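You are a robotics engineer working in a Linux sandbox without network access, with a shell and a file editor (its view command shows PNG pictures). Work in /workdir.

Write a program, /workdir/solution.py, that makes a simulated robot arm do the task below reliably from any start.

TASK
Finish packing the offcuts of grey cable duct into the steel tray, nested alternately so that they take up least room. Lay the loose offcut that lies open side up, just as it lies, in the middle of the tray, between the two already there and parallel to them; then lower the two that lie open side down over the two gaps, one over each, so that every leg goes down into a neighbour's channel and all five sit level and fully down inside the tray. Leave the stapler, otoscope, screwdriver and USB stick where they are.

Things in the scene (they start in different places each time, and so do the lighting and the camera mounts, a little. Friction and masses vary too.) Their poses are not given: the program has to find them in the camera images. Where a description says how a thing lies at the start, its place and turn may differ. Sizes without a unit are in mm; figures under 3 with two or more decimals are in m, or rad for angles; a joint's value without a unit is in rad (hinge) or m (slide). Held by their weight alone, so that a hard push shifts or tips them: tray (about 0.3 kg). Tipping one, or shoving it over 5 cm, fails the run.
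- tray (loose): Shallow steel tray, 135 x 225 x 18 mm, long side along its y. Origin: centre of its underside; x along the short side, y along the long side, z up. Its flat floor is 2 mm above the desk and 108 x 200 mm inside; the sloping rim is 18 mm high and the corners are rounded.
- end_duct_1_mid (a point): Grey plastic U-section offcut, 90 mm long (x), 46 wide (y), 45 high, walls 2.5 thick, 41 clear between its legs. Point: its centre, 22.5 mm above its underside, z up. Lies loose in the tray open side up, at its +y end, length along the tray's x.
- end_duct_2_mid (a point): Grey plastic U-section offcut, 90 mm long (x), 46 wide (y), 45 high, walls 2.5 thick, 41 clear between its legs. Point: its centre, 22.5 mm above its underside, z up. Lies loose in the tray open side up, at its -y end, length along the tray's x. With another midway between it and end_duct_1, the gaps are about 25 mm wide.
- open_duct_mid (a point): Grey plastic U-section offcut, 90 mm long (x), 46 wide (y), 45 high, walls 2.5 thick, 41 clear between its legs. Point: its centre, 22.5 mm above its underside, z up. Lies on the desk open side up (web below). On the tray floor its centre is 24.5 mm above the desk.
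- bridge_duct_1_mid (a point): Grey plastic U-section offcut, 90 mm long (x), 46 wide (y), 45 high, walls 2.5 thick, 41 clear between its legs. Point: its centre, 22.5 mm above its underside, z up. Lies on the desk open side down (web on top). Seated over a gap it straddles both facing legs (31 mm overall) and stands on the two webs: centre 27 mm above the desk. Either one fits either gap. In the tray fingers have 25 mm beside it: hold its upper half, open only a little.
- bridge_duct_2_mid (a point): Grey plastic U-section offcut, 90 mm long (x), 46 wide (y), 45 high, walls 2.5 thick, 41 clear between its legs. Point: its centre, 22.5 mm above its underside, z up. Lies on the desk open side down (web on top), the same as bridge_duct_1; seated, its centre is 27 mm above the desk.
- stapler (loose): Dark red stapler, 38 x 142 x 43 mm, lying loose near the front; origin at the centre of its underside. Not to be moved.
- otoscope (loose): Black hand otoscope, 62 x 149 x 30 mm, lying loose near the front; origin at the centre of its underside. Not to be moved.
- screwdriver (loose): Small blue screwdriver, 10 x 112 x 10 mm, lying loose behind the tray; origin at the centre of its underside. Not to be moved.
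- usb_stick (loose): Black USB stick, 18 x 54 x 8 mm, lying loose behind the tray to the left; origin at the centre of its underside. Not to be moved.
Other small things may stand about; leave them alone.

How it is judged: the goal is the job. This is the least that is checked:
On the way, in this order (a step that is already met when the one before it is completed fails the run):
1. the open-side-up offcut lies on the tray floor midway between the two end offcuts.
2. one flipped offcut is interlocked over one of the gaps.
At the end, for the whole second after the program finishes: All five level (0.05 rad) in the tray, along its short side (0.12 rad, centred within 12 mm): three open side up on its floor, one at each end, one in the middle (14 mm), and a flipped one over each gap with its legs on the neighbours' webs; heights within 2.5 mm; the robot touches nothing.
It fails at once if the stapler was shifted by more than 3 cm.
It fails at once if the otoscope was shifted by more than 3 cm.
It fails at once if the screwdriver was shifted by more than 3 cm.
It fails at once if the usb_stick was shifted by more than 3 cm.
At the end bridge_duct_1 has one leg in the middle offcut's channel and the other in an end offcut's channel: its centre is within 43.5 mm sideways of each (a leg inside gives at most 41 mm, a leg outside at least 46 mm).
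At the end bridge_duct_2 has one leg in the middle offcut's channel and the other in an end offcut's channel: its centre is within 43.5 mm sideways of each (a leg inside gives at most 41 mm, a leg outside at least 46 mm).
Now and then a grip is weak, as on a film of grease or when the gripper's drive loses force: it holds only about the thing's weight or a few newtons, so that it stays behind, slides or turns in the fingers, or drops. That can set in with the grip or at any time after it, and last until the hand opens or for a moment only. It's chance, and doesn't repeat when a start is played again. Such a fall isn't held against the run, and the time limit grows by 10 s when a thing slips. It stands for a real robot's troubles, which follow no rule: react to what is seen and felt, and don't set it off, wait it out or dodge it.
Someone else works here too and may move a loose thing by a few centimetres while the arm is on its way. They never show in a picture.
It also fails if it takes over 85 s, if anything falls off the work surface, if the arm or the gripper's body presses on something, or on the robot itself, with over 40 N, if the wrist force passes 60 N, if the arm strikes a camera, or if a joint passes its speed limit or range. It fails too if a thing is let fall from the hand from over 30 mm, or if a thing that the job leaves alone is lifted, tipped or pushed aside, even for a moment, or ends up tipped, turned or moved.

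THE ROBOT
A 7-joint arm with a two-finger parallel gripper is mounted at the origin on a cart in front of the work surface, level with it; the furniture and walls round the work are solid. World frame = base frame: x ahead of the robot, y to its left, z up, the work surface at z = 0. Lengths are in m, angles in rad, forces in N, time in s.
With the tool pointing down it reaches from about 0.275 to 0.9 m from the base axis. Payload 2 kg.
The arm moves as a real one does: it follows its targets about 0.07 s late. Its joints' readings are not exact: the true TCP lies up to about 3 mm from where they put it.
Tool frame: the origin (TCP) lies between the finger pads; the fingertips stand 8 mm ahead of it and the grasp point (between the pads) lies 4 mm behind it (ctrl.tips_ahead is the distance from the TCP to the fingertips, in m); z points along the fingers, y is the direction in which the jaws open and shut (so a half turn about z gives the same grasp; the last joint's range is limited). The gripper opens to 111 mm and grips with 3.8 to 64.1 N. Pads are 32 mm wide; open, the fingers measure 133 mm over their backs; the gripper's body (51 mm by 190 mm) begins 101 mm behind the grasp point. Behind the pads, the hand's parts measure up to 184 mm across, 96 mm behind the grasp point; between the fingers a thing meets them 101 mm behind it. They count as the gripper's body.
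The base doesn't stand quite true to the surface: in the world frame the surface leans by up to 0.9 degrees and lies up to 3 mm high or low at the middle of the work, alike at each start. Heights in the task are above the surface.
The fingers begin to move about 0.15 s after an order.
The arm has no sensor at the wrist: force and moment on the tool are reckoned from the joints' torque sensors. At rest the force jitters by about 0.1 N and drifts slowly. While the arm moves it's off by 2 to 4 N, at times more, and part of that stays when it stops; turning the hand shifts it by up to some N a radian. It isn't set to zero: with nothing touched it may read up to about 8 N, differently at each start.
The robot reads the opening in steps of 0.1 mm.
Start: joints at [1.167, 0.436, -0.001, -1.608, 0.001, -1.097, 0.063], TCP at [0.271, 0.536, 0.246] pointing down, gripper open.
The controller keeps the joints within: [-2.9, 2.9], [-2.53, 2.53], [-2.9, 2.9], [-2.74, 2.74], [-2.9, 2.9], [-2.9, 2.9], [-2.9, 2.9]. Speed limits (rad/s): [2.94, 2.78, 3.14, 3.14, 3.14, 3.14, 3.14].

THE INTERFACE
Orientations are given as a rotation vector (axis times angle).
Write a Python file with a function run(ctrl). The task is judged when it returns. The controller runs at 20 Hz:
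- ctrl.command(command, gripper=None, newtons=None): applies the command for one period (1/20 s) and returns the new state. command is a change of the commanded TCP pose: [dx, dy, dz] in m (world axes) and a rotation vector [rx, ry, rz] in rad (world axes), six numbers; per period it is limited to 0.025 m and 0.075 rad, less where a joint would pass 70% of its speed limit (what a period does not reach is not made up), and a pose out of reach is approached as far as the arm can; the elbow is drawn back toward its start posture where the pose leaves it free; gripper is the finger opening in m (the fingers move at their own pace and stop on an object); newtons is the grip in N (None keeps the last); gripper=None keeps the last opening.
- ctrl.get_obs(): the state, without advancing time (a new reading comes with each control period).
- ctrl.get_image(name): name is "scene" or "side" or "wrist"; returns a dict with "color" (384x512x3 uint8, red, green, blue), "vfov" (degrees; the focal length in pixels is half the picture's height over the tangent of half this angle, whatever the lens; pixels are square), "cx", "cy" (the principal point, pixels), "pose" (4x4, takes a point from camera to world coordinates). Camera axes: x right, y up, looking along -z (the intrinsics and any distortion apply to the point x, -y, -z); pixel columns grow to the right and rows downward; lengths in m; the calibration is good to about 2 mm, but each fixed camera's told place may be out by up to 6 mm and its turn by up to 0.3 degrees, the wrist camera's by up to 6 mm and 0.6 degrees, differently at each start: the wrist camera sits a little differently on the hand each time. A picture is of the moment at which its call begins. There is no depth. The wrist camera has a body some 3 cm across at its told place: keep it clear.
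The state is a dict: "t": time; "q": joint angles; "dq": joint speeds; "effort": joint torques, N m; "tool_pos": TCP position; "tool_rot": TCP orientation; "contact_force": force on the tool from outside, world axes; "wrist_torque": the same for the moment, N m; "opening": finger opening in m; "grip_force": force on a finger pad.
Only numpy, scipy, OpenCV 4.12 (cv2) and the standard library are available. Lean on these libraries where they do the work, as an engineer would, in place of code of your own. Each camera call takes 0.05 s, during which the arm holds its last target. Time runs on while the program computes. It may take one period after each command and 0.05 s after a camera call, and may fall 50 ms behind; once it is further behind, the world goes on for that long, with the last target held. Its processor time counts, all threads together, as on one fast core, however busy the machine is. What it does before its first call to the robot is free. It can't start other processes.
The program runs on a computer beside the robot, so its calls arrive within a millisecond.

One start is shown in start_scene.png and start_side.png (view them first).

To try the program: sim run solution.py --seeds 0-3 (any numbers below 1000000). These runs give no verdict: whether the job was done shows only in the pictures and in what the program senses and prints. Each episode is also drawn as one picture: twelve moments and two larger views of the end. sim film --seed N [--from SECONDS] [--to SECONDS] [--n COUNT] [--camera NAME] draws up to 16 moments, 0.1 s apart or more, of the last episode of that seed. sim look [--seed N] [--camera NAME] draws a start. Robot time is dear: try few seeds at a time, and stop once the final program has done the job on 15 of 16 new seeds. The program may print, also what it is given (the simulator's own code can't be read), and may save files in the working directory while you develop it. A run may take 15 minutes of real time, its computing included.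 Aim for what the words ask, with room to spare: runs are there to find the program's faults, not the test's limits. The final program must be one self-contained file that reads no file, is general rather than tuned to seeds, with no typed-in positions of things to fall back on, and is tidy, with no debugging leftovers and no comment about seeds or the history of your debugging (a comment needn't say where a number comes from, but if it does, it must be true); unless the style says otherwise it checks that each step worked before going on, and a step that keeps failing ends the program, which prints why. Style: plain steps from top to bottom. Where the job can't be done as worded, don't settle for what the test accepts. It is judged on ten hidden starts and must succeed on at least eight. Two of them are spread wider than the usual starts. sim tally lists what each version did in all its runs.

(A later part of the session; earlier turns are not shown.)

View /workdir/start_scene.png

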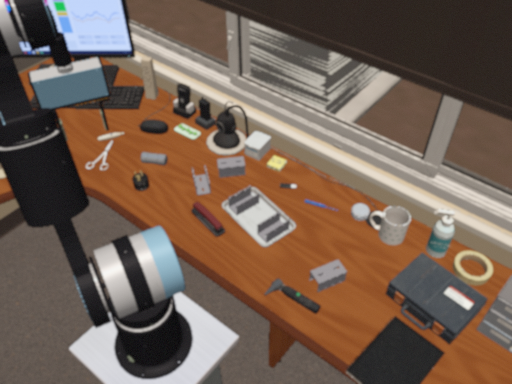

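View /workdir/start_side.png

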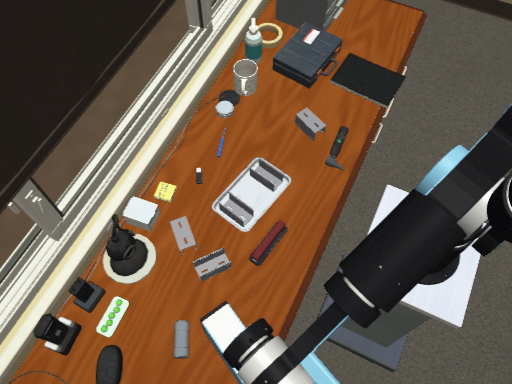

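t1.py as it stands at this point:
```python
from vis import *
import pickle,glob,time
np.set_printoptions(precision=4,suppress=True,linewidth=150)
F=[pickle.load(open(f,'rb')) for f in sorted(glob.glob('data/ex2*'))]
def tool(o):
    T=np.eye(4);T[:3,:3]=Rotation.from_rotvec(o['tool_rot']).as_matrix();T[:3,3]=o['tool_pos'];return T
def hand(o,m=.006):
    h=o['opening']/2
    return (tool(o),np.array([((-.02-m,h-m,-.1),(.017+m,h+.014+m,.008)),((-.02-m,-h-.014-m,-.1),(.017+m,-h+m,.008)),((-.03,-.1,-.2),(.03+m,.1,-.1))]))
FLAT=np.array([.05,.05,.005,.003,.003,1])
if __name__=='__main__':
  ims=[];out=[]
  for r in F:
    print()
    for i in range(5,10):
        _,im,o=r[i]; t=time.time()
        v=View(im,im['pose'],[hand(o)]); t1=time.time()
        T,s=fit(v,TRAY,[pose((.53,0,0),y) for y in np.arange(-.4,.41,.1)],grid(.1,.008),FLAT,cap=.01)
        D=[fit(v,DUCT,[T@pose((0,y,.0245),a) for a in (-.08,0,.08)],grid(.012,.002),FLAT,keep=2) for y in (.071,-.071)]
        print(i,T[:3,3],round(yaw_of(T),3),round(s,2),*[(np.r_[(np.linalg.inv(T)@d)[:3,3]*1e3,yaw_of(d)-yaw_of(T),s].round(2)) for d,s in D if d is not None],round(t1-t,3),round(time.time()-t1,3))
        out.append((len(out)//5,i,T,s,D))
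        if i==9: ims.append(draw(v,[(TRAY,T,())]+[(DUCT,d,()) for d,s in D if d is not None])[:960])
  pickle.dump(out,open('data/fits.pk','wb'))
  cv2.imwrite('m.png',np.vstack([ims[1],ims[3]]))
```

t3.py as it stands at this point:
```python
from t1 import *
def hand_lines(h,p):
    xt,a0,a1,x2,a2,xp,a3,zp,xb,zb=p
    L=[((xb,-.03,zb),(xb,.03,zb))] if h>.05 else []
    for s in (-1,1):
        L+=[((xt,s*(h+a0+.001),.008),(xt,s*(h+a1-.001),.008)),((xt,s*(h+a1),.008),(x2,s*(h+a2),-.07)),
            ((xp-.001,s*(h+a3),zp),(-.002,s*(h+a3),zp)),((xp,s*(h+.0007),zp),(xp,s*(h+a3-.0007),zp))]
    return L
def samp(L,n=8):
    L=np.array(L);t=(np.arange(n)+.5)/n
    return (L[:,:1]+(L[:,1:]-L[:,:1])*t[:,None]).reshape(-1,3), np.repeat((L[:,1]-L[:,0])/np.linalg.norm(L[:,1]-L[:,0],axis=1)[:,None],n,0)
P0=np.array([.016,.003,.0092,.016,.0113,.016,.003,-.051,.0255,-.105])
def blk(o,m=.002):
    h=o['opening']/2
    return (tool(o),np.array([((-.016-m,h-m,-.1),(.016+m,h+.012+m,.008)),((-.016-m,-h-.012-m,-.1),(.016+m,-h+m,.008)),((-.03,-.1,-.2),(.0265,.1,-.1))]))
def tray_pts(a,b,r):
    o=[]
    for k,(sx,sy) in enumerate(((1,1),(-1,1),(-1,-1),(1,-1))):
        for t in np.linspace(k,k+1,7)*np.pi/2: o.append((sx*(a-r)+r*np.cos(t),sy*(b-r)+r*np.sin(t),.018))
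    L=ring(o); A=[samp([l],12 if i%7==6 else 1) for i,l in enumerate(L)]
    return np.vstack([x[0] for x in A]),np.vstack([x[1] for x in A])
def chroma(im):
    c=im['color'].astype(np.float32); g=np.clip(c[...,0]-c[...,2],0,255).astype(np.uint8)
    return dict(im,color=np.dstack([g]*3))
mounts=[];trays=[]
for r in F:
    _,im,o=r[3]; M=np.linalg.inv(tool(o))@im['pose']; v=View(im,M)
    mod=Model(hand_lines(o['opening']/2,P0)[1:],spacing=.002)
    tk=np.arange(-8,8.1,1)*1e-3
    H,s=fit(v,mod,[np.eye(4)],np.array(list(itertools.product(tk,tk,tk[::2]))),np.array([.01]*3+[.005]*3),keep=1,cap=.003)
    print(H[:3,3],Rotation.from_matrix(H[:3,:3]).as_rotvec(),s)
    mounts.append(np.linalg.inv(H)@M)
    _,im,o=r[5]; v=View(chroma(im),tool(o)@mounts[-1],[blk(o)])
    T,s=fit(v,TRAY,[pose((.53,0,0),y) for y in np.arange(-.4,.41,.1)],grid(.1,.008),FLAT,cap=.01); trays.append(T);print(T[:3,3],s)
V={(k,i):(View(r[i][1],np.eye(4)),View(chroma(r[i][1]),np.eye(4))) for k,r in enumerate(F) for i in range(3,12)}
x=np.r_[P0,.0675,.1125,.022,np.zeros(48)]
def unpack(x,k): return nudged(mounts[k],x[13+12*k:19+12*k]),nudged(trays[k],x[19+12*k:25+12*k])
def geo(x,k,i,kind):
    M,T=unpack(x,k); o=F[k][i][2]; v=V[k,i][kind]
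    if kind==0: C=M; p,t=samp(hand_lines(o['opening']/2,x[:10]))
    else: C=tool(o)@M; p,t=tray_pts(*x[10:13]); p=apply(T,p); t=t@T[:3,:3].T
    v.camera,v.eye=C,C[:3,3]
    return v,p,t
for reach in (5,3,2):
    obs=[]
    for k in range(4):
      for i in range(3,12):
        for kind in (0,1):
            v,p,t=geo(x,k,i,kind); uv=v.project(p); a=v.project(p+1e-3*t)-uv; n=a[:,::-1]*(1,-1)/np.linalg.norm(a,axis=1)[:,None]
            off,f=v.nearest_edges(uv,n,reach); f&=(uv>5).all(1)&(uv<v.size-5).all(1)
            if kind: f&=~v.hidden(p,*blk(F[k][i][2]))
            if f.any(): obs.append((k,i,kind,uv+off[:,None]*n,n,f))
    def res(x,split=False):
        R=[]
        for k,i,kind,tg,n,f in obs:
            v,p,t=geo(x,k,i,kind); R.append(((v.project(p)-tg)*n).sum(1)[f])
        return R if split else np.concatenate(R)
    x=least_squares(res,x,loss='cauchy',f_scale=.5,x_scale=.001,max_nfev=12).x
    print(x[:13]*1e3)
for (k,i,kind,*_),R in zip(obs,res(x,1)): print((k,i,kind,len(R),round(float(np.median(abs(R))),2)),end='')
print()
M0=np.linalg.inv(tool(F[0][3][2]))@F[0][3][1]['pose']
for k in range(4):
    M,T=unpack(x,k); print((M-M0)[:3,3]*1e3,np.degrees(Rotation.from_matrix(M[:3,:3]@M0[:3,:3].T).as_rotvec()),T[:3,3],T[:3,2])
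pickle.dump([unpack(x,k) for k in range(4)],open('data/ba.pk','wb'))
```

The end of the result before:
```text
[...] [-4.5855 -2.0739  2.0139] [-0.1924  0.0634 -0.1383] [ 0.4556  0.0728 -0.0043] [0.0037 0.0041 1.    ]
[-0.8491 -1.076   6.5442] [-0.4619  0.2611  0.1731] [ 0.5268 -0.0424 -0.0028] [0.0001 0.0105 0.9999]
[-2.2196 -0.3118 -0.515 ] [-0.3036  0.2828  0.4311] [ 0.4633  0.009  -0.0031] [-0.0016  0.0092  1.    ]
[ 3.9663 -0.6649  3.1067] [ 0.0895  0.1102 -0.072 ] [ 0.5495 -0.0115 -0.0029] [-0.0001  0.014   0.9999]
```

```bash
cd /workdir; sed -i 's/    xt,a0,a1,x2,a2,xp,a3,zp,xb,zb=p/    xt,a0,a1,x2,a2,xp,a3,zp,xb,zb=p; a0=.003/' t3.py; sed -i 's/^for (k,i,kind,\*_),R.*/pass/' t3.py;  OMP_NUM_THREADS=1 python3 t3.py | tail -9
cat > t4.py <<'E'
from t1 import *
B=pickle.load(open('data/ba.pk','rb'))
# rectified views of ducts
ims=[]
for k,i in ((1,9),(3,9),(1,6),(3,6)):
    M,T=B[k]; _,im,o=F[k][i]; v=View(im,tool(o)@M)
    X,Y=np.meshgrid(np.arange(.06,-.06,-.00025),np.arange(.11,-.11,-.00025),indexing='ij')
    uv=v.project(apply(T,np.dstack([X,Y,X*0+.0045]))).astype(np.float32)
    ims.append(cv2.remap(im['color'][...,::-1].copy(),uv,None,cv2.INTER_CUBIC))
cv2.imwrite('m.png',np.vstack([np.hstack(ims[:2]),np.hstack(ims[2:])]))
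cv2.imwrite('m2.png',np.hstack([cv2.resize(F[2][11][1]['color'][60:210,130:260,::-1],None,fx=6,fy=6,interpolation=cv2.INTER_CUBIC),cv2.resize(F[1][10][1]['color'][150:300,382:512,::-1],None,fx=6,fy=6,interpolation=cv2.INTER_CUBIC)]))
E
python3 t4.py
```

View /workdir/m.png

View /workdir/m2.png

```text
[ 0.5493 -0.0107  0.0055] 0.9709292858691262
[  15.4536    3.        9.2958   15.6445   11.2012   15.1333    3.0127  -52.0744   25.1313 -105.1727   67.7211  112.6246   20.7349]
[  15.4415  511.3413    9.3369   15.5592   11.1038   15.0241    2.9858  -52.2269   25.0598 -105.6997   68.1479  113.3005   20.2321]
[   15.4909 18445.0842     9.3024    15.5471    11.1324    15.0481     2.9829   -52.0945    25.7829  -107.0242    68.1381   113.2929    20.1737]

[-4.5744 -2.0981 -2.0059] [-0.1943  0.0564 -0.1538] [ 0.4555  0.0728 -0.0003] [0.003  0.0047 1.    ]
[-0.8458 -1.1147  2.5174] [-0.4647  0.2561  0.1471] [ 0.5268 -0.0424  0.0012] [0.0002 0.0102 0.9999]
[-2.2216 -0.2955 -4.5413] [-0.3033  0.284   0.4433] [0.4634 0.009  0.001 ] [-0.002   0.0088  1.    ]
[ 3.952  -0.7055 -0.9437] [ 0.0871  0.1253 -0.0961] [ 0.5496 -0.0115  0.0011] [0.0002 0.0145 0.9999]
```

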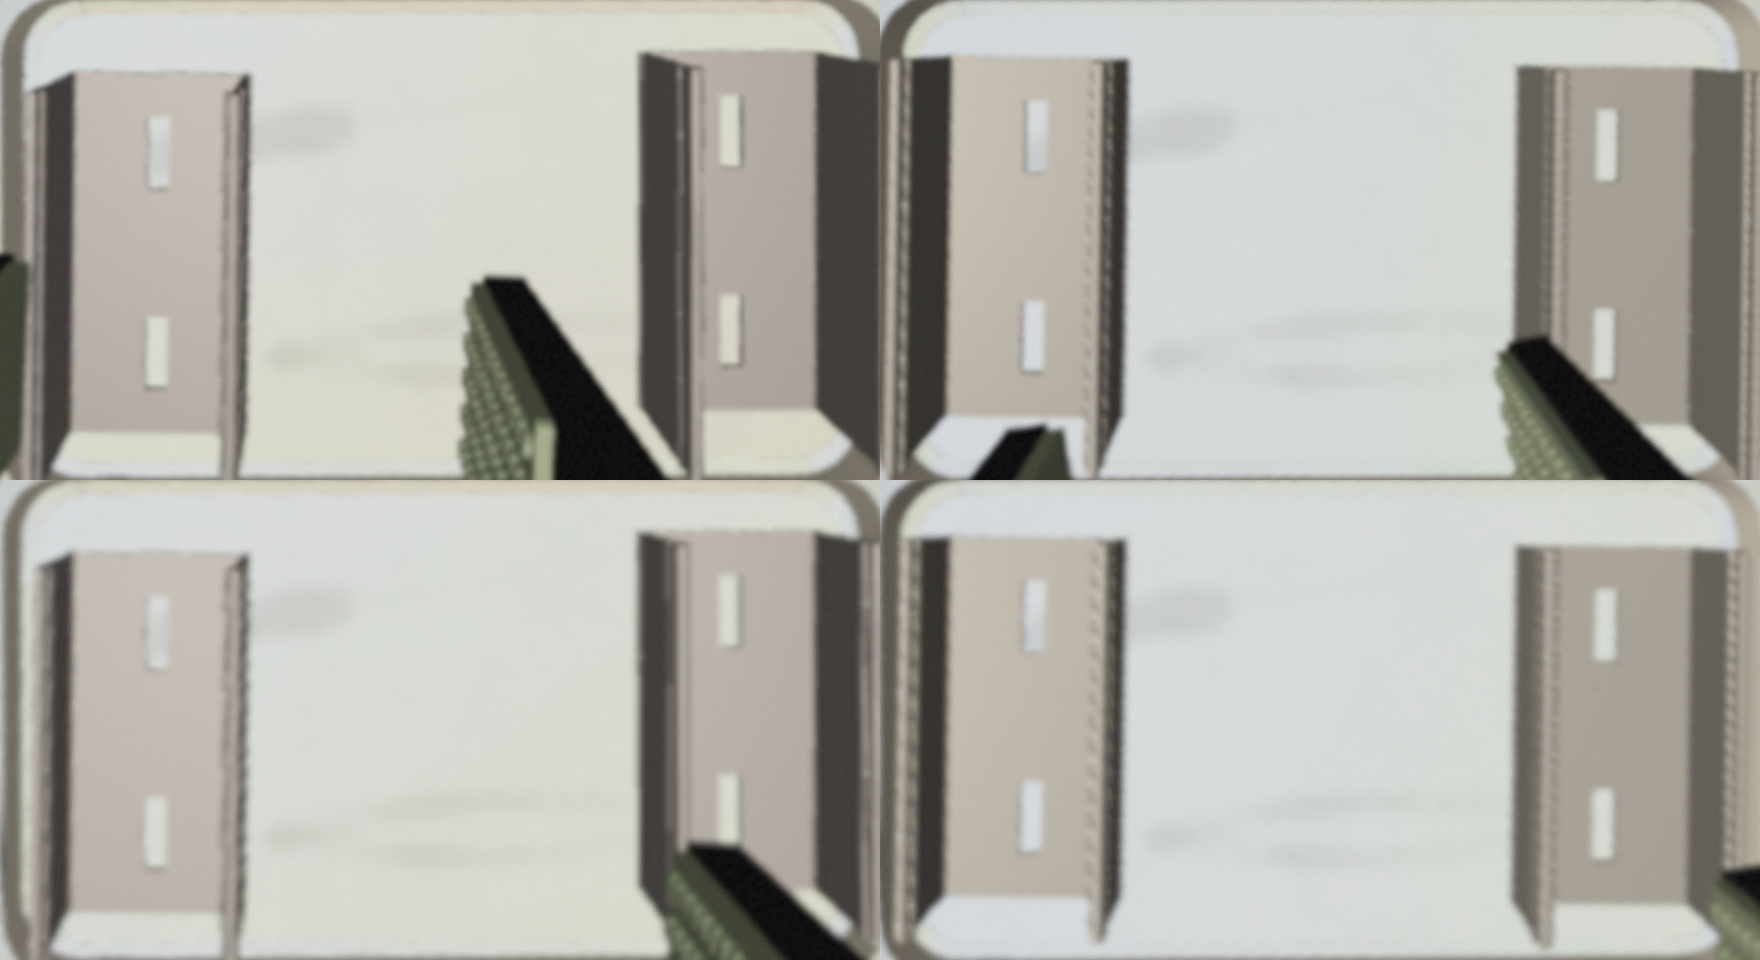

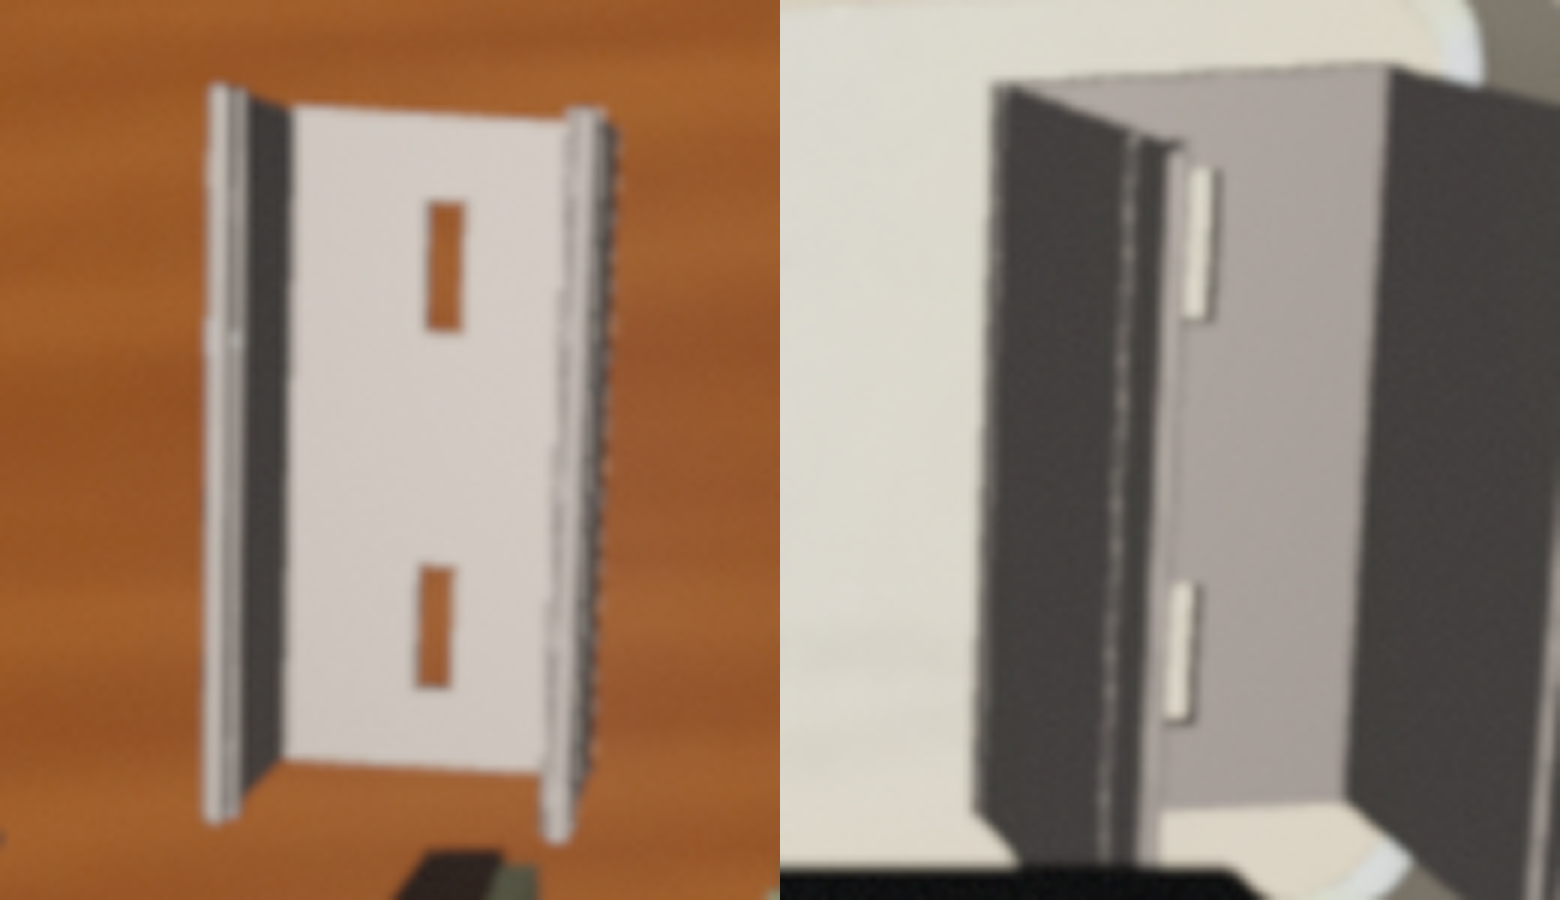

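```bash
cd /workdir; cat > p_vision.py <<'E'
"""Pack three loose cable-duct offcuts into the tray, nested alternately.

Things are located by fitting their edges to the camera pictures. Poses are 4x4
matrices; an offcut's z axis points out of its open side.
"""
import itertools

import cv2
import numpy as np
from scipy.spatial.transform import Rotation

cv2.setNumThreads(1)

LENGTH, WIDTH, HEIGHT, WALL = 0.090, 0.046, 0.045, 0.0025
FLOOR = 0.002                # tray floor above the desk
END_Y = 0.071                # end offcuts from the middle of the tray
TIPS = 0.008                 # fingertips ahead of the TCP
EDGE_BINS = 10               # edge directions told apart in a search
GOOD_FIT = 0.55              # share of a thing's edges that must be found

# How far a fit may stray from its start: x, y, z, then turns about them.
ON_DESK = np.array([0.02, 0.02, 0.002, 0.002, 0.002, 0.3])
SAME_LEVEL = np.array([0.02, 0.02, 0.0002, 0.0005, 0.0005, 0.3])
FREE = np.array([0.02, 0.02, 0.02, 0.3, 0.3, 0.3])
IN_JAWS = np.array([0.02, 0.001, 0.01, 0.001, 0.05, 0.005])
MOUNT = np.array([0.01, 0.01, 0.01, 0.005, 0.005, 0.01])


# ---------------------------------------------------------------- geometry

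def pose(x=0.0, y=0.0, z=0.0, yaw=0.0, pitch=0.0, roll=0.0):
    T = np.eye(4)
    T[:3, :3] = Rotation.from_euler("ZYX", [yaw, pitch, roll]).as_matrix()
    T[:3, 3] = x, y, z
    return T


FLIP = pose(roll=np.pi)
inv = np.linalg.inv


def apply(T, points):
    return points @ T[:3, :3].T + T[:3, 3]


def shifted(T, by):
    moved = T.copy()
    moved[:3, 3] += by
    return moved


def distance(A, B):
    return np.linalg.norm(A[:3, 3] - B[:3, 3])


def yaw_of(T):
    return np.arctan2(T[1, 0], T[0, 0])


def facing(T, yaw):
    """T or its half turn about its own z, whichever has its x nearer to yaw."""
    return T if np.cos(yaw_of(T) - yaw) >= 0 else T @ pose(yaw=np.pi)


def ticks(reach, step):
    n = round(reach / step)
    return np.arange(-n, n + 1) * step


def grid(reach, step, heights=(0.0,)):
    return np.array(list(itertools.product(ticks(reach, step), ticks(reach, step), heights)))


# ------------------------------------------------------------------ models

class Model:
    """Points along a thing's edges, and the boxes with which it hides others."""

    def __init__(self, lines, boxes=(), spacing=0.006):
        points, tangents = [], []
        for a, b in np.array(lines, float):
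            length = np.linalg.norm(b - a)
            n = max(1, round(length / spacing))
            points += [a + (b - a) * (i + 0.5) / n for i in range(n)]
            tangents += [(b - a) / length] * n
        self.points, self.tangents = np.array(points), np.array(tangents)
        self.boxes = np.array(boxes, float).reshape(-1, 2, 3)


def ring(corners):
    return list(zip(corners, corners[1:] + corners[:1]))


def duct_model():
    x, y, z = LENGTH / 2, WIDTH / 2, HEIGHT / 2
    yi, zi = y - WALL, WALL - z
    slot = ((0.016, -0.0027), (0.034, -0.0027), (0.034, 0.0027), (0.016, 0.0027))
    lines = []
    for s in (-1, 1):
        lines += [((-x, s * b, c), (x, s * b, c)) for b, c in ((y, -z), (yi, zi), (y, z), (yi, z))]
        lines += [((s * x, -b, c), (s * x, b, c)) for b, c in ((y, -z), (yi, zi))]
        lines += [((s * x, b, c), (s * x, b, z)) for b, c in ((y, -z), (-y, -z), (yi, zi), (-yi, zi))]
        for c in (-z, zi):
            lines += ring([(s * a, b, c) for a, b in slot])
    web = ((-x, -y, -z), (x, y, zi))
    return Model(lines, [web, ((-x, -y, -z), (x, -yi, z)), ((-x, yi, -z), (x, y, z))])


def tray_model():
    """The outline of the rim, as it shows against the desk."""
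    x, y, z, r = 0.0680, 0.1131, 0.018, 0.020
    return Model(ring([(sx * (x - r) + r * np.cos(a), sy * (y - r) + r * np.sin(a), z)
                       for k, (sx, sy) in enumerate(((1, 1), (-1, 1), (-1, -1), (1, -1)))
                       for a in np.linspace(k, k + 1, 5) * np.pi / 2]))


def finger_model(opening):
    """The finger and pad edges that face the wrist camera, in the tool frame."""
    h = opening / 2
    lines = []
    for s in (-1, 1):
        lines += [((0.0155, s * (h + 0.004), TIPS), (0.0155, s * (h + 0.0083), TIPS)),
                  ((0.0155, s * (h + 0.0093), TIPS), (0.0155, s * (h + 0.0111), -0.07)),
                  ((0.014, s * (h + 0.003), -0.052), (-0.002, s * (h + 0.003), -0.052)),
                  ((0.015, s * (h + 0.0007), -0.052), (0.015, s * (h + 0.0023), -0.052))]
    return Model(lines, spacing=0.0015)


def hand_boxes(opening):
    h = opening / 2
    return np.array([((-0.017, h - 0.001, -0.1), (0.017, h + 0.012, TIPS)),
                     ((-0.017, -h - 0.012, -0.1), (0.017, 0.001 - h, TIPS)),
                     ((-0.03, -0.1, -0.11), (0.017, 0.1, -0.083)),
                     ((-0.03, -0.1, -0.2), (0.027, 0.1, -0.105))])


DUCT, TRAY = duct_model(), tray_model()


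# ------------------------------------------------------------------ vision

class Edges:
    """A picture's gradients, and its distance to the nearest edge of each direction."""

    def __init__(self, picture):
        smooth = cv2.GaussianBlur(picture.astype(np.float32), (0, 0), 0.6)
        self.gx, self.gy = (np.atleast_3d(cv2.Sobel(smooth, -1, d, 1 - d, scale=1 / 8)) for d in (1, 0))
        self.map = cv2.Canny((8 * self.gx).astype(np.int16), (8 * self.gy).astype(np.int16),
                             28, 50, L2gradient=True)
        rows, cols = np.nonzero(self.map)
        gx, gy = self.gx[rows, cols], self.gy[rows, cols]
        normal = 0.5 * np.arctan2(2 * (gx * gy).sum(1), (gx * gx - gy * gy).sum(1))
        self.gap = np.empty((EDGE_BINS, *self.map.shape), np.float32)
        for k in range(EDGE_BINS):
            alike = np.abs(np.cos(normal - k * np.pi / EDGE_BINS)) > np.cos(0.3)
            blank = np.ones_like(self.map)
            blank[rows[alike], cols[alike]] = 0
            self.gap[k] = cv2.distanceTransform(blank, cv2.DIST_L2, 3)

    def nearest(self, pixels, normals, reach):
        """Offsets along the normals to the likeliest edge, and whether there is one."""
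        steps = ticks(reach + 0.5, 0.25)
        line = (pixels[:, None] + steps[:, None] * normals[:, None]).astype(np.float32)
        gx, gy = (np.atleast_3d(cv2.remap(g, line, None, cv2.INTER_CUBIC)) for g in (self.gx, self.gy))
        nx, ny = normals.T[:, :, None, None].astype(np.float32)
        across, along = (np.sqrt(np.einsum("ijk,ijk->ij", g, g))
                         for g in (gx * nx + gy * ny, gx * ny - gy * nx))
        mid = across[:, 1:-1]
        peak = (mid >= across[:, :-2]) & (mid > across[:, 2:]) & (mid > 4) & (mid > 2 * along[:, 1:-1])
        merit = peak * np.sqrt(mid) * np.exp(-2 * (steps[1:-1] / reach) ** 2)
        return steps[1:-1][merit.argmax(1)], peak.any(1)


class View:
    """One picture, its camera, and the (pose, boxes) of what blocks its sight."""

    def __init__(self, image, camera, blockers=()):
        self.rgb = image["color"]
        self.camera, self.eye = camera, camera[:3, 3]
        self.blockers = list(blockers)
        self.size = np.array(self.rgb.shape[1::-1])
        self.focal = self.size[1] / 2 / np.tan(np.radians(image["vfov"]) / 2)
        self.centre = np.array([image["cx"], image["cy"]])
        red, _, blue = cv2.split(self.rgb.astype(np.float32))
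        self.warmth = red - blue
        self.wood = self.warmth > 0.4 * red + 8
        self.grey = ~self.wood & (red > 0.2 * np.median(red[self.wood]))
        self.cache = {}

    def edges(self, model):
        """The tray is matched against the wood's colour only, which hides its inner edges."""
        is_tray = model is TRAY
        if is_tray not in self.cache:
            self.cache[is_tray] = Edges(self.warmth if is_tray else self.rgb)
        return self.cache[is_tray]

    def project(self, points):
        c = (points - self.eye) @ self.camera[:3, :3]
        return self.centre + self.focal * c[..., :2] * (-1, 1) / c[..., 2:]

    def pixels_per_metre(self, point):
        return self.focal / np.linalg.norm(point - self.eye, axis=-1)

    def at_height(self, pixel, z):
        u, v = (np.array(pixel) - self.centre) / self.focal
        ray = self.camera[:3, :3] @ (u, -v, -1)
        return self.eye + ray * (z - self.eye[2]) / ray[2]

    def hidden(self, points, T, boxes):
        """Whether the line of sight to each point passes through one of the boxes."""
        start = T[:3, :3].T @ (points - T[:3, 3]).T
        ray = T[:3, :3].T @ (self.eye - points).T + 1e-9
        low, high = (boxes[:, 0, :, None] + 1e-4 - start) / ray, (boxes[:, 1, :, None] - 1e-4 - start) / ray
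        near, far = np.minimum(low, high).max(1), np.maximum(low, high).min(1)
        return ((near < far) & (far > 0) & (near < 1)).any(0)

    def outline(self, model, T, ducts):
        """The model's points in sight, their edge normals and weights, and their share."""
        points = apply(T, model.points)
        pixels = self.project(points)
        along = self.project(points + 1e-3 * model.tangents @ T[:3, :3].T) - pixels
        length = np.linalg.norm(along, axis=1)
        weights = length / (1e-3 * self.pixels_per_metre(points))
        front = ~self.hidden(points, T, model.boxes) & (weights > 0.2)
        seen = front & (pixels > 4).all(1) & (pixels < self.size - 5).all(1)
        for S, boxes in self.blockers + [(D, DUCT.boxes) for D in ducts]:
            seen &= ~self.hidden(points, S, boxes)
        normals = along[seen, ::-1] * (1, -1) / length[seen, None]
        return model.points[seen], normals, weights[seen], seen.sum() / front.sum()

    def silhouette(self, model, T):
        mask = np.zeros(self.wood.shape, np.uint8)
        pixels = np.round(self.project(apply(T, model.points))).astype(np.int32)
        return cv2.fillConvexPoly(mask, cv2.convexHull(pixels), 1)


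def shortlist(view, model, starts, shifts, ducts, keep, blur):
    """Chamfer matching: slide each start pose over the shifts and keep the best poses."""
    ranked = []
    for T in starts:
        points, normals, weights, share = view.outline(model, T, ducts)
        if len(points) < 15:
            continue
        points, normals, weights = points[::2], normals[::2], weights[::2]
        bins = np.round(np.arctan2(normals[:, 1], normals[:, 0]) * EDGE_BINS / np.pi).astype(int)
        pixels = view.project(apply(T, points) + shifts[:, None])
        u, v = np.moveaxis(np.clip(pixels + 0.5, 0, view.size - 1).astype(int), -1, 0)
        gap = view.edges(model).gap[bins % EDGE_BINS, v, u] / (blur * view.pixels_per_metre(T[:3, 3]))
        match = np.maximum(1 - gap, 0) @ weights / weights.sum() * min(1, share / 0.3)
        ranked.append((match.max(), shifted(T, shifts[match.argmax()])))
    return [T for _, T in sorted(ranked, key=lambda r: -r[0])[:keep]]


def refine(view, model, T, slack, ducts):
    """Pull the model onto the picture's edges; return its pose and the share matched."""
    T, strayed = T.copy(), np.zeros(6)
    for reach in (5, 3, 2, 2):
        points, normals, weights, share = view.outline(model, T, ducts)
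        if len(points) < 15:
            return T, 0.0
        world = apply(T, points)
        pixels = view.project(world)
        offsets, found = view.edges(model).nearest(pixels, normals, reach)
        probes = view.project(world + 1e-5 * np.eye(3)[:, None]) - pixels
        push = (probes * normals).sum(2).T / 1e-5
        jacobian = np.hstack([push, np.cross(world - T[:3, 3], push)])
        miss = offsets
        for _ in range(4):
            weighted = jacobian.T * (found * weights / (1 + (miss / (0.3 * reach)) ** 2))
            step = np.linalg.solve(weighted @ jacobian + np.diag(slack ** -2),
                                   weighted @ offsets - strayed / slack ** 2)
            miss = offsets - jacobian @ step
        strayed += step
        T[:3, 3] += step[:3]
        T[:3, :3] = cv2.Rodrigues(step[3:])[0] @ T[:3, :3]
    return T, np.average(found * np.exp(-(miss / 1.5) ** 2), weights=weights) * min(1, share / 0.3)


def fit(view, model, starts, shifts, slack, ducts=(), keep=3, blur=0.005):
    """The best (pose, share matched) near the starts; ducts may hide part of the model."""
    fits = [refine(view, model, T, slack, ducts)
            for T in shortlist(view, model, starts, shifts, ducts, keep, blur)]
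    return max(fits, key=lambda f: f[1], default=(starts[0], 0.0))


def turns(T, reach, step):
    """T turned about the vertical through its centre, up to reach either way."""
    spins = Rotation.from_euler("z", ticks(reach, step)).as_matrix()
    poses = np.repeat(T[None], len(spins), 0)
    poses[:, :3, :3] = spins @ T[:3, :3]
    return list(poses)


def either_way_up(x, y, z):
    """Start poses for an offcut lying flat, open side up or down."""
    return turns(pose(x, y, z), 1.5, 0.15) + turns(pose(x, y, z) @ FLIP, 1.5, 0.15)


def grey_patches(view, radius, z, skip=None):
    """Centres of grey patches on the desk within reach, largest first."""
    grey = view.grey.astype(np.uint8)
    if skip is not None:
        grey[skip > 0] = 0
    depth = cv2.distanceTransform(grey, cv2.DIST_L2, 3)
    while True:
        _, size, _, pixel = cv2.minMaxLoc(depth)
        point = view.at_height(pixel, z)
        scale = view.pixels_per_metre(point)
        if size < 0.6 * radius * scale:
            return
        cv2.circle(depth, pixel, round(max(2 * radius * scale, size)), 0, -1)
        if size < 1.7 * radius * scale and point[0] > 0.25 and 0.3 < np.hypot(*point[:2]) < 0.85:
            yield point


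def stands_out(view, model, T):
    """How far the model's silhouette is a grey patch with wood all round, 0 to 1."""
    inside = view.silhouette(model, T)
    near, far = (cv2.dilate(inside, np.ones((n, n), np.uint8)) for n in (3, 7))
    if not inside.any():
        return 0.0
    return view.grey[inside > 0].mean() * view.wood[far > near].mean()


def spot_tray(view):
    best = (None, 0.0)
    for x, y, _ in grey_patches(view, 0.045, 0.01):
        T, score = fit(view, TRAY, turns(pose(x, y), 1.5, 0.1), grid(0.06, 0.01), SAME_LEVEL,
                       keep=2, blur=0.012)
        best = max(best, (facing(T, 0), score * stands_out(view, TRAY, T)), key=lambda f: f[1])
    return best


def spot_ducts(view, tray):
    """Likely offcuts on the desk as (pose, score), likeliest first."""
    found = []
    for point in grey_patches(view, 0.02, HEIGHT / 2, view.silhouette(TRAY, tray)):
        T, score = fit(view, DUCT, either_way_up(*point), grid(0.024, 0.004), SAME_LEVEL, keep=4, blur=0.006)
        found.append((T, score * stands_out(view, DUCT, T)))
    found.sort(key=lambda f: -f[1])
    return [(T, score) for i, (T, score) in enumerate(found)
            if all(distance(T, S) > WIDTH for S, _ in found[:i])]
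E
cat > dv.py <<'E'
from p_vision import *
import pickle,glob,time
np.set_printoptions(precision=4,suppress=True,linewidth=170)
def draw(view, items, s=2):
    im = cv2.resize(view.rgb[..., ::-1], None, fx=s, fy=s, interpolation=cv2.INTER_CUBIC)
    for model, T, others in items:
        p = view.outline(model, T, others)[0]
        for u in view.project(apply(T, p)):
            cv2.circle(im, tuple(np.round(((u + .5) * s - .5) * 16).astype(int)), 12, (0, 255, 0), -1, cv2.LINE_AA, 4)
    return im
def tool(o):
    T=np.eye(4);T[:3,:3]=Rotation.from_rotvec(o['tool_rot']).as_matrix();T[:3,3]=o['tool_pos'];return T
def fmt(T,s=0): return f"({T[0,3]*1e3:.1f},{T[1,3]*1e3:.1f},{T[2,3]*1e3:.1f} y{yaw_of(T):.3f} {'U' if T[2,2]>0 else 'D'} s{s:.2f})"
E
cat > t5.py <<'E'
from dv import *
F=[pickle.load(open(f,'rb')) for f in sorted(glob.glob('data/ex*.pkl'))]
for r in F:
    for i in (1,0):
        im=r[i][1]; t=time.process_time(); v=View(im,im['pose']); T,s=spot_tray(v); t1=time.process_time()
        D=spot_ducts(v,T)
        print(r[i][0],fmt(T,s),len(D),*[fmt(*d) for d in D[:5]],round(t1-t,2),round(time.process_time()-t1,2))
B=pickle.load(open('data/ba.pk','rb'))
for k,r in enumerate(F[1:]):
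    _,im,o=r[2]; M=inv(tool(o))@im['pose']
    H,s=fit(View(im,M),finger_model(o['opening']),[np.eye(4)],grid(.008,.001,ticks(.006,.002)),MOUNT,blur=.003)
    M=inv(H)@M; print('cal',s,(M-B[k][0])[:3,3]*1e3,np.degrees(Rotation.from_matrix(M[:3,:3]@B[k][0][:3,:3].T).as_rotvec()))
    for i in range(5,10):
        _,im,o=r[i]; t=time.process_time(); v=View(im,tool(o)@M,[(tool(o),hand_boxes(o['opening']))])
        T,s=fit(v,TRAY,turns(B[k][1],.2,.05),grid(.04,.005),ON_DESK*[1,1,1,3,3,1],blur=.008)
        D=[fit(v,DUCT,turns(T@pose(0,y,.0245),.1,.05),grid(.012,.002),SAME_LEVEL,keep=2) for y in (.071,-.071)]
        t=time.process_time()-t
        E=[refine(v,DUCT,d,FREE,()) for d,s in D]
        print(i,fmt(T,s),T[:2,2],*[fmt(inv(T)@d,s) for d,s in D],*[fmt(inv(T)@d,s) for d,s in E],round(t,2))
    for i in (3,4,11):
        _,im,o=r[i]; v=View(im,tool(o)@M,[(tool(o),hand_boxes(o['opening']))])
        D=spot_ducts(v,B[k][1])
        for d,s in D[:3]:
            print('   ',i,fmt(d,s),*[fmt(*fit(v,DUCT,turns(q,.1,.05),grid(.012,.002),ON_DESK)) for q in (d,d@FLIP)])
E
OMP_NUM_THREADS=1 python3 t5.py
```

```text
side (588.5,10.4,0.0 y0.195 U s0.95) 23 (400.3,213.5,22.5 y-0.465 D s0.73) (535.1,205.2,22.5 y-1.253 U s0.64) (479.2,-232.5,22.5 y-1.444 D s0.55) (645.9,529.5,22.5 y1.619 D s0.42) (472.9,504.3,22.5 y-1.065 D s0.25) 0.82 3.27
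scene (587.8,14.9,0.0 y0.192 U s0.60) 21 (484.7,-225.1,22.5 y-1.452 D s0.75) (404.8,219.3,22.5 y-0.452 D s0.72) (542.5,213.6,22.5 y-1.249 U s0.62) (456.3,494.2,22.5 y-1.027 U s0.23) (685.8,-299.2,22.5 y-1.349 D s0.22) 0.53 3.03
side (455.0,72.2,0.0 y-0.093 U s0.98) 24 (543.8,343.7,22.5 y0.918 D s0.80) (598.9,215.7,22.5 y-0.478 D s0.71) (475.2,-171.2,22.5 y0.288 U s0.71) (645.6,534.8,22.5 y-1.518 D s0.43) (324.5,-217.8,22.5 y-1.546 U s0.24) 0.53 3.08
scene (450.2,70.1,0.0 y-0.080 U s0.71) 25 (595.0,215.2,22.5 y-0.458 D s0.67) (474.1,-171.7,22.5 y0.291 U s0.53) (539.1,341.2,22.5 y0.908 D s0.51) (443.5,492.5,22.5 y-1.063 U s0.22) (681.5,-299.3,22.5 y-1.361 D s0.21) 0.49 2.58
side (526.9,-49.8,0.0 y0.035 U s0.92) 26 (359.2,-269.9,22.5 y0.017 D s0.81) (518.9,362.8,22.5 y1.114 D s0.81) (436.0,213.0,22.5 y-1.182 U s0.62) (647.7,530.2,22.5 y1.612 D s0.41) (406.3,456.7,22.5 y-0.472 D s0.25) 0.52 3.57
scene (521.8,-45.2,0.0 y0.037 U s0.68) 25 (360.1,-261.7,22.5 y0.020 D s0.64) (435.6,216.4,22.5 y-1.178 U s0.58) (515.9,362.7,22.5 y1.119 D s0.52) (684.4,-299.8,22.5 y-1.332 D s0.22) (450.7,488.5,22.5 y-1.029 U s0.21) 0.49 3.33
side (462.0,5.4,-0.0 y0.075 U s0.95) 24 (491.8,365.0,22.5 y0.960 D s0.86) (578.4,-286.5,22.5 y-0.343 D s0.72) (539.1,249.6,22.5 y-0.084 U s0.67) (643.9,531.2,22.5 y1.613 D s0.41) (398.5,447.2,22.5 y-0.477 D s0.25) 0.69 2.71
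scene (453.5,6.7,0.0 y0.072 U s0.74) 26 (574.0,-283.3,22.5 y-0.335 D s0.59) (533.1,251.7,22.5 y-0.042 U s0.57) (486.7,364.8,22.5 y0.994 D s0.48) (444.5,489.3,22.5 y-1.038 U s0.23) (305.4,97.9,22.5 y1.432 U s0.20) 0.52 2.83
side (555.3,-5.5,-0.0 y-0.178 U s0.95) 26 (550.7,375.1,22.5 y0.751 D s0.82) (496.4,-225.7,22.5 y-0.345 D s0.75) (552.3,212.6,22.5 y-1.488 U s0.66) (652.5,541.2,22.5 y1.623 D s0.40) (391.4,468.5,22.5 y-0.477 D s0.24) 0.43 3.34
scene (543.0,-8.0,0.0 y-0.181 U s0.62) 23 (487.6,-226.0,22.5 y-0.339 D s0.68) (545.0,212.2,22.5 y1.592 U s0.57) (542.6,377.1,22.5 y0.739 D s0.47) (679.5,-293.3,22.5 y-1.322 D s0.22) (484.2,522.6,22.5 y-0.980 U s0.20) 0.42 3.76
cal 0.9857203948072244 [-0.0467  0.3306  0.3002] [ 0.143   0.0162 -0.0575]
5 (455.8,73.8,1.9 y-0.081 U s0.99) [0.003  0.0033] (-3.2,71.0,24.5 y-0.021 U s0.71) (-2.6,-70.3,24.5 y-0.011 U s0.75) (-3.6,71.7,22.8 y-0.018 U s0.74) (-1.1,-70.1,16.2 y-0.007 U s0.82) 0.13
6 (455.7,72.8,0.9 y-0.082 U s0.99) [0.0024 0.0038] (-2.0,69.0,24.5 y0.053 U s0.39) (-4.4,-70.6,24.5 y-0.008 U s0.81) (-2.7,70.2,24.7 y0.011 U s0.39) (-5.6,-70.7,21.4 y-0.006 U s0.80) 0.11
7 (455.3,73.1,0.7 y-0.082 U s0.99) [0.0029 0.0034] (-3.0,71.8,24.5 y-0.013 U s0.83) (-2.6,-71.1,24.5 y-0.007 U s0.86) (-2.6,71.5,25.2 y-0.014 U s0.84) (-2.3,-71.0,25.4 y-0.008 U s0.86) 0.15
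8 (455.9,72.6,-0.3 y-0.084 U s0.98) [0.0031 0.0047] (-0.0,71.0,24.5 y-0.100 U s0.00) (-2.7,-70.2,24.5 y-0.007 U s0.77) (-0.0,71.0,24.5 y-0.100 U s0.00) (-2.5,-70.8,27.5 y-0.010 U s0.77) 0.1
9 (455.7,72.4,0.6 y-0.082 U s0.98) [0.0027 0.0037] (-2.9,72.0,24.5 y-0.020 U s0.68) (-4.1,-70.4,24.5 y-0.016 U s0.81) (-3.0,71.8,24.1 y-0.017 U s0.74) (-6.0,-70.6,16.4 y-0.006 U s0.89) 0.12
    3 (599.2,220.3,22.5 y-0.469 D s0.86) (599.1,220.4,24.7 y-0.468 D s0.92) (601.2,219.6,23.9 y-0.476 U s0.38)
    3 (542.5,347.1,22.5 y0.938 D s0.75) (542.5,346.7,24.3 y0.937 D s0.81) (544.7,350.2,23.1 y0.938 U s0.38)
    3 (643.9,197.0,22.5 y-0.495 D s0.29) (643.8,197.1,23.0 y-0.494 D s0.48) (639.1,195.7,22.5 y-0.488 U s0.23)
    4 (477.7,-168.9,22.5 y0.304 U s0.69) (477.9,-169.2,24.8 y0.299 U s0.78) (477.4,-169.8,23.8 y0.299 D s0.70)
    4 (542.2,-418.7,22.5 y-0.160 D s0.17) (542.2,-418.9,22.1 y-0.159 D s0.40) (542.0,-419.3,22.3 y-0.164 U s0.32)
    4 (409.7,-466.0,22.5 y-0.090 D s0.15) (418.6,-469.8,22.5 y-0.170 D s0.36) (404.8,-470.7,22.7 y-0.099 U s0.29)
    11 (599.4,218.5,22.5 y-0.470 D s0.84) (599.5,218.3,25.6 y-0.469 D s0.95) (597.4,219.3,25.4 y-0.469 U s0.44)
    11 (543.2,345.5,22.5 y0.935 D s0.81) (543.2,345.3,23.0 y0.935 D s0.89) (547.8,351.2,23.2 y0.933 U s0.37)
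    11 (644.5,195.8,22.5 y-0.462 D s0.28) (644.4,195.7,24.0 y-0.464 D s0.52) (642.9,196.4,23.1 y-0.461 U s0.31)
cal 0.9915861666503775 [0.057  0.6549 0.2463] [ 0.2471 -0.0486 -0.0165]
5 (526.7,-40.1,2.7 y0.049 U s0.99) [0.0007 0.0092] (-3.3,71.3,24.5 y-0.012 U s0.75) (2.0,-72.6,24.5 y0.004 U s0.74) (-4.3,70.1,26.5 y-0.017 U s0.85) (1.7,-73.3,20.3 y0.004 U s0.74) 0.13
6 (526.8,-41.5,1.4 y0.048 U s0.99) [0.0007 0.0084] (-2.9,71.5,24.5 y-0.013 U s0.80) (2.2,-73.0,24.5 y0.002 U s0.86) (-3.0,71.1,27.8 y-0.015 U s0.79) (1.9,-73.2,23.9 y0.004 U s0.89) 0.14
7 (526.1,-42.3,2.2 y0.047 U s0.99) [0.0005 0.0093] (-3.3,71.7,24.5 y-0.009 U s0.85) (1.7,-72.1,24.5 y0.007 U s0.74) (-5.2,71.9,28.7 y-0.006 U s0.85) (1.8,-74.4,18.6 y0.007 U s0.76) 0.12
8 (527.5,-41.8,1.5 y0.048 U s0.98) [-0.0002  0.008 ] (-3.4,71.3,24.5 y-0.014 U s0.85) (2.0,-73.0,24.5 y0.000 U s0.87) (-3.6,72.0,22.1 y-0.014 U s0.87) (1.8,-73.2,23.5 y0.003 U s0.89) 0.14
9 (526.7,-42.3,0.6 y0.047 U s0.99) [-0.0021  0.0085] (-3.0,71.5,24.5 y-0.013 U s0.82) (2.3,-72.9,24.4 y0.003 U s0.87) (-2.8,71.1,26.5 y-0.015 U s0.85) (2.1,-73.4,22.9 y0.001 U s0.89) 0.13
    3 (514.9,370.5,22.5 y1.129 D s0.81) (515.1,370.0,24.7 y1.129 D s0.91) (517.1,375.2,23.8 y1.131 U s0.44)
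    3 (434.2,220.4,22.5 y-1.156 U s0.68) (434.4,220.4,23.6 y-1.159 U s0.77) (434.0,221.5,22.6 y-1.161 D s0.65)
    3 (670.6,512.5,22.5 y0.084 D s0.25) (670.7,512.2,22.5 y0.079 D s0.36) (680.0,519.9,22.5 y0.070 U s0.41)
    4 (360.7,-260.8,22.5 y0.033 D s0.76) (361.4,-260.8,24.7 y0.033 D s0.88) (349.6,-260.9,23.5 y0.038 U s0.42)
    4 (516.8,-437.2,22.5 y1.431 U s0.17) (516.7,-437.3,22.5 y1.431 U s0.38) (516.8,-436.4,22.5 y1.429 D s0.36)
    4 (409.0,-196.0,22.5 y-0.824 U s0.14) (409.2,-196.0,22.7 y-0.819 U s0.34) (412.7,-200.2,22.7 y-0.824 D s0.41)
    11 (515.5,368.7,22.5 y1.126 D s0.77) (515.6,368.6,22.8 y1.127 D s0.87) (515.7,368.7,22.6 y1.131 U s0.40)
    11 (661.4,373.3,22.5 y1.578 D s0.12) (660.5,383.2,22.5 y1.520 D s0.17) (660.5,383.2,22.5 y1.520 U s0.12)
    11 (422.1,217.4,22.5 y0.334 D s0.03) (412.7,214.8,22.5 y0.420 D s0.30) (411.6,210.5,22.4 y0.401 U s0.32)
cal 0.9915149274755172 [0.1651 0.5823 0.3449] [ 0.2043 -0.0699  0.0162]
5 (463.2,10.8,2.1 y0.087 U s0.99) [-0.0017  0.0076] (0.1,71.6,24.5 y0.014 U s0.71) (1.4,-71.8,24.5 y0.013 U s0.78) (0.2,71.1,25.9 y0.013 U s0.71) (1.6,-71.5,28.1 y0.011 U s0.79) 0.18
6 (463.3,9.5,1.1 y0.086 U s0.99) [-0.0021  0.0086] (0.5,71.8,24.5 y0.012 U s0.79) (1.9,-72.8,24.5 y0.003 U s0.78) (0.4,71.9,24.0 y0.021 U s0.82) (2.1,-72.7,27.4 y0.012 U s0.84) 0.15
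7 (462.7,9.0,1.5 y0.085 U s0.99) [-0.0007  0.0073] (0.4,72.1,24.5 y0.023 U s0.77) (1.4,-72.5,24.5 y0.010 U s0.82) (0.9,71.9,25.0 y0.023 U s0.79) (1.2,-72.7,23.3 y0.007 U s0.82) 0.15
8 (463.9,9.3,0.3 y0.085 U s0.99) [-0.0025  0.008 ] (-0.4,71.7,24.5 y0.016 U s0.77) (1.3,-72.7,24.5 y0.009 U s0.82) (-1.2,76.4,11.8 y0.023 U s0.81) (1.6,-72.7,23.9 y0.010 U s0.86) 0.12
9 (463.2,9.0,0.8 y0.086 U s0.98) [-0.0024  0.0087] (-6.0,71.5,24.5 y0.100 U s0.00) (1.6,-72.9,24.5 y0.014 U s0.81) (-6.0,71.5,24.5 y0.100 U s0.00) (0.7,-72.8,23.0 y0.011 U s0.78) 0.1
    3 (490.8,371.7,22.5 y0.968 D s0.85) (491.0,371.3,24.2 y0.968 D s0.91) (492.5,374.0,23.5 y0.969 U s0.41)
    3 (539.8,256.6,22.5 y-0.076 U s0.68) (539.7,256.3,23.5 y-0.067 U s0.78) (542.6,255.9,24.0 y-0.064 D s0.66)
    3 (662.9,404.2,22.5 y1.067 D s0.22) (668.6,414.3,22.5 y1.069 D s0.36) (665.9,409.6,22.5 y1.064 U s0.24)
    4 (581.2,-280.0,22.5 y-0.331 D s0.83) (581.2,-279.9,26.0 y-0.330 D s0.92) (582.2,-280.2,24.0 y-0.331 U s0.43)
    4 (629.2,-296.6,22.5 y-0.334 D s0.25) (629.1,-296.5,23.3 y-0.332 D s0.52) (618.5,-292.9,23.4 y-0.336 U s0.23)
    4 (541.6,-418.1,22.5 y-0.159 D s0.19) (541.5,-418.4,22.1 y-0.158 D s0.41) (541.1,-418.6,22.2 y-0.163 U s0.33)
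    11 (491.6,370.0,22.5 y0.966 D s0.86) (491.5,370.1,22.2 y0.966 D s0.92) (491.5,370.5,22.0 y0.967 U s0.45)
    11 (540.2,254.8,22.5 y-0.068 U s0.77) (540.3,254.7,23.2 y-0.067 U s0.87) (538.4,254.7,22.6 y-0.067 D s0.70)
    11 (661.2,373.0,22.5 y1.575 D s0.14) (661.2,385.0,22.5 y1.576 D s0.23) (661.2,379.0,22.5 y1.575 U s0.16)
cal 0.9748339523139901 [0.0386 0.0131 0.2013] [ 0.0274 -0.0385 -0.0547]
5 (549.5,-10.4,2.9 y-0.167 U s0.99) [0.0003 0.0133] (0.8,72.1,24.5 y-0.015 U s0.77) (-1.5,-71.3,24.5 y-0.014 U s0.75) (0.5,71.9,24.8 y-0.018 U s0.77) (-1.7,-70.9,21.2 y-0.012 U s0.82) 0.11
6 (549.6,-11.4,1.5 y-0.167 U s0.98) [-0.0004  0.0117] (0.8,72.0,24.5 y-0.017 U s0.83) (-1.6,-71.5,24.5 y-0.013 U s0.85) (0.7,72.1,24.9 y-0.018 U s0.85) (-2.0,-71.6,24.1 y-0.009 U s0.85) 0.11
7 (549.4,-11.4,1.6 y-0.168 U s0.98) [0.0004 0.0112] (0.7,72.0,24.5 y-0.015 U s0.76) (-1.7,-71.0,24.5 y-0.011 U s0.82) (0.9,71.5,18.7 y-0.016 U s0.85) (-1.7,-72.4,20.5 y-0.013 U s0.86) 0.11
8 (549.4,-11.4,1.7 y-0.168 U s0.98) [0.0001 0.0111] (0.7,72.3,24.5 y-0.016 U s0.63) (-1.7,-71.5,24.5 y-0.013 U s0.72) (0.8,72.7,23.4 y-0.015 U s0.70) (-2.1,-72.1,17.1 y-0.010 U s0.80) 0.12
9 (549.5,-11.8,1.0 y-0.169 U s0.98) [-0.0007  0.012 ] (0.8,72.2,24.5 y-0.017 U s0.83) (-1.5,-71.7,24.5 y-0.011 U s0.89) (0.6,72.3,24.5 y-0.018 U s0.86) (-1.4,-71.6,24.6 y-0.012 U s0.89) 0.12
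    3 (542.6,371.9,22.5 y0.767 D s0.84) (542.6,371.5,24.3 y0.767 D s0.91) (545.2,374.7,23.6 y0.768 U s0.40)
    3 (546.2,209.0,22.5 y-1.489 U s0.70) (546.2,209.0,23.7 y-1.489 U s0.79) (546.3,208.3,23.4 y-1.489 D s0.76)
    3 (657.7,532.2,22.5 y1.641 U s0.34) (657.7,532.2,22.5 y1.644 U s0.34) (657.4,536.2,22.5 y1.641 D s0.32)
    4 (491.7,-232.6,22.5 y-0.335 D s0.85) (491.7,-232.6,25.5 y-0.334 D s0.93) (491.7,-233.4,23.5 y-0.333 U s0.37)
    4 (541.9,-419.0,22.5 y-0.158 D s0.18) (541.7,-419.4,22.1 y-0.160 D s0.39) (543.3,-420.1,22.1 y-0.131 U s0.33)
    4 (358.7,-208.8,22.5 y-1.245 D s0.14) (358.7,-208.8,22.5 y-1.243 D s0.37) (358.0,-207.4,22.6 y-1.253 U s0.23)
    11 (543.1,370.5,22.5 y0.762 D s0.83) (543.2,370.3,22.9 y0.762 D s0.90) (543.3,370.6,22.4 y0.760 U s0.42)
    11 (563.2,198.6,22.6 y-1.492 U s0.80) (563.2,198.6,23.9 y-1.492 U s0.95) (563.6,194.4,22.7 y-1.493 D s0.62)
    11 (662.7,403.3,22.5 y1.323 D s0.16) (662.1,397.1,22.4 y1.237 D s0.28) (667.7,412.8,22.5 y1.219 U s0.23)
```

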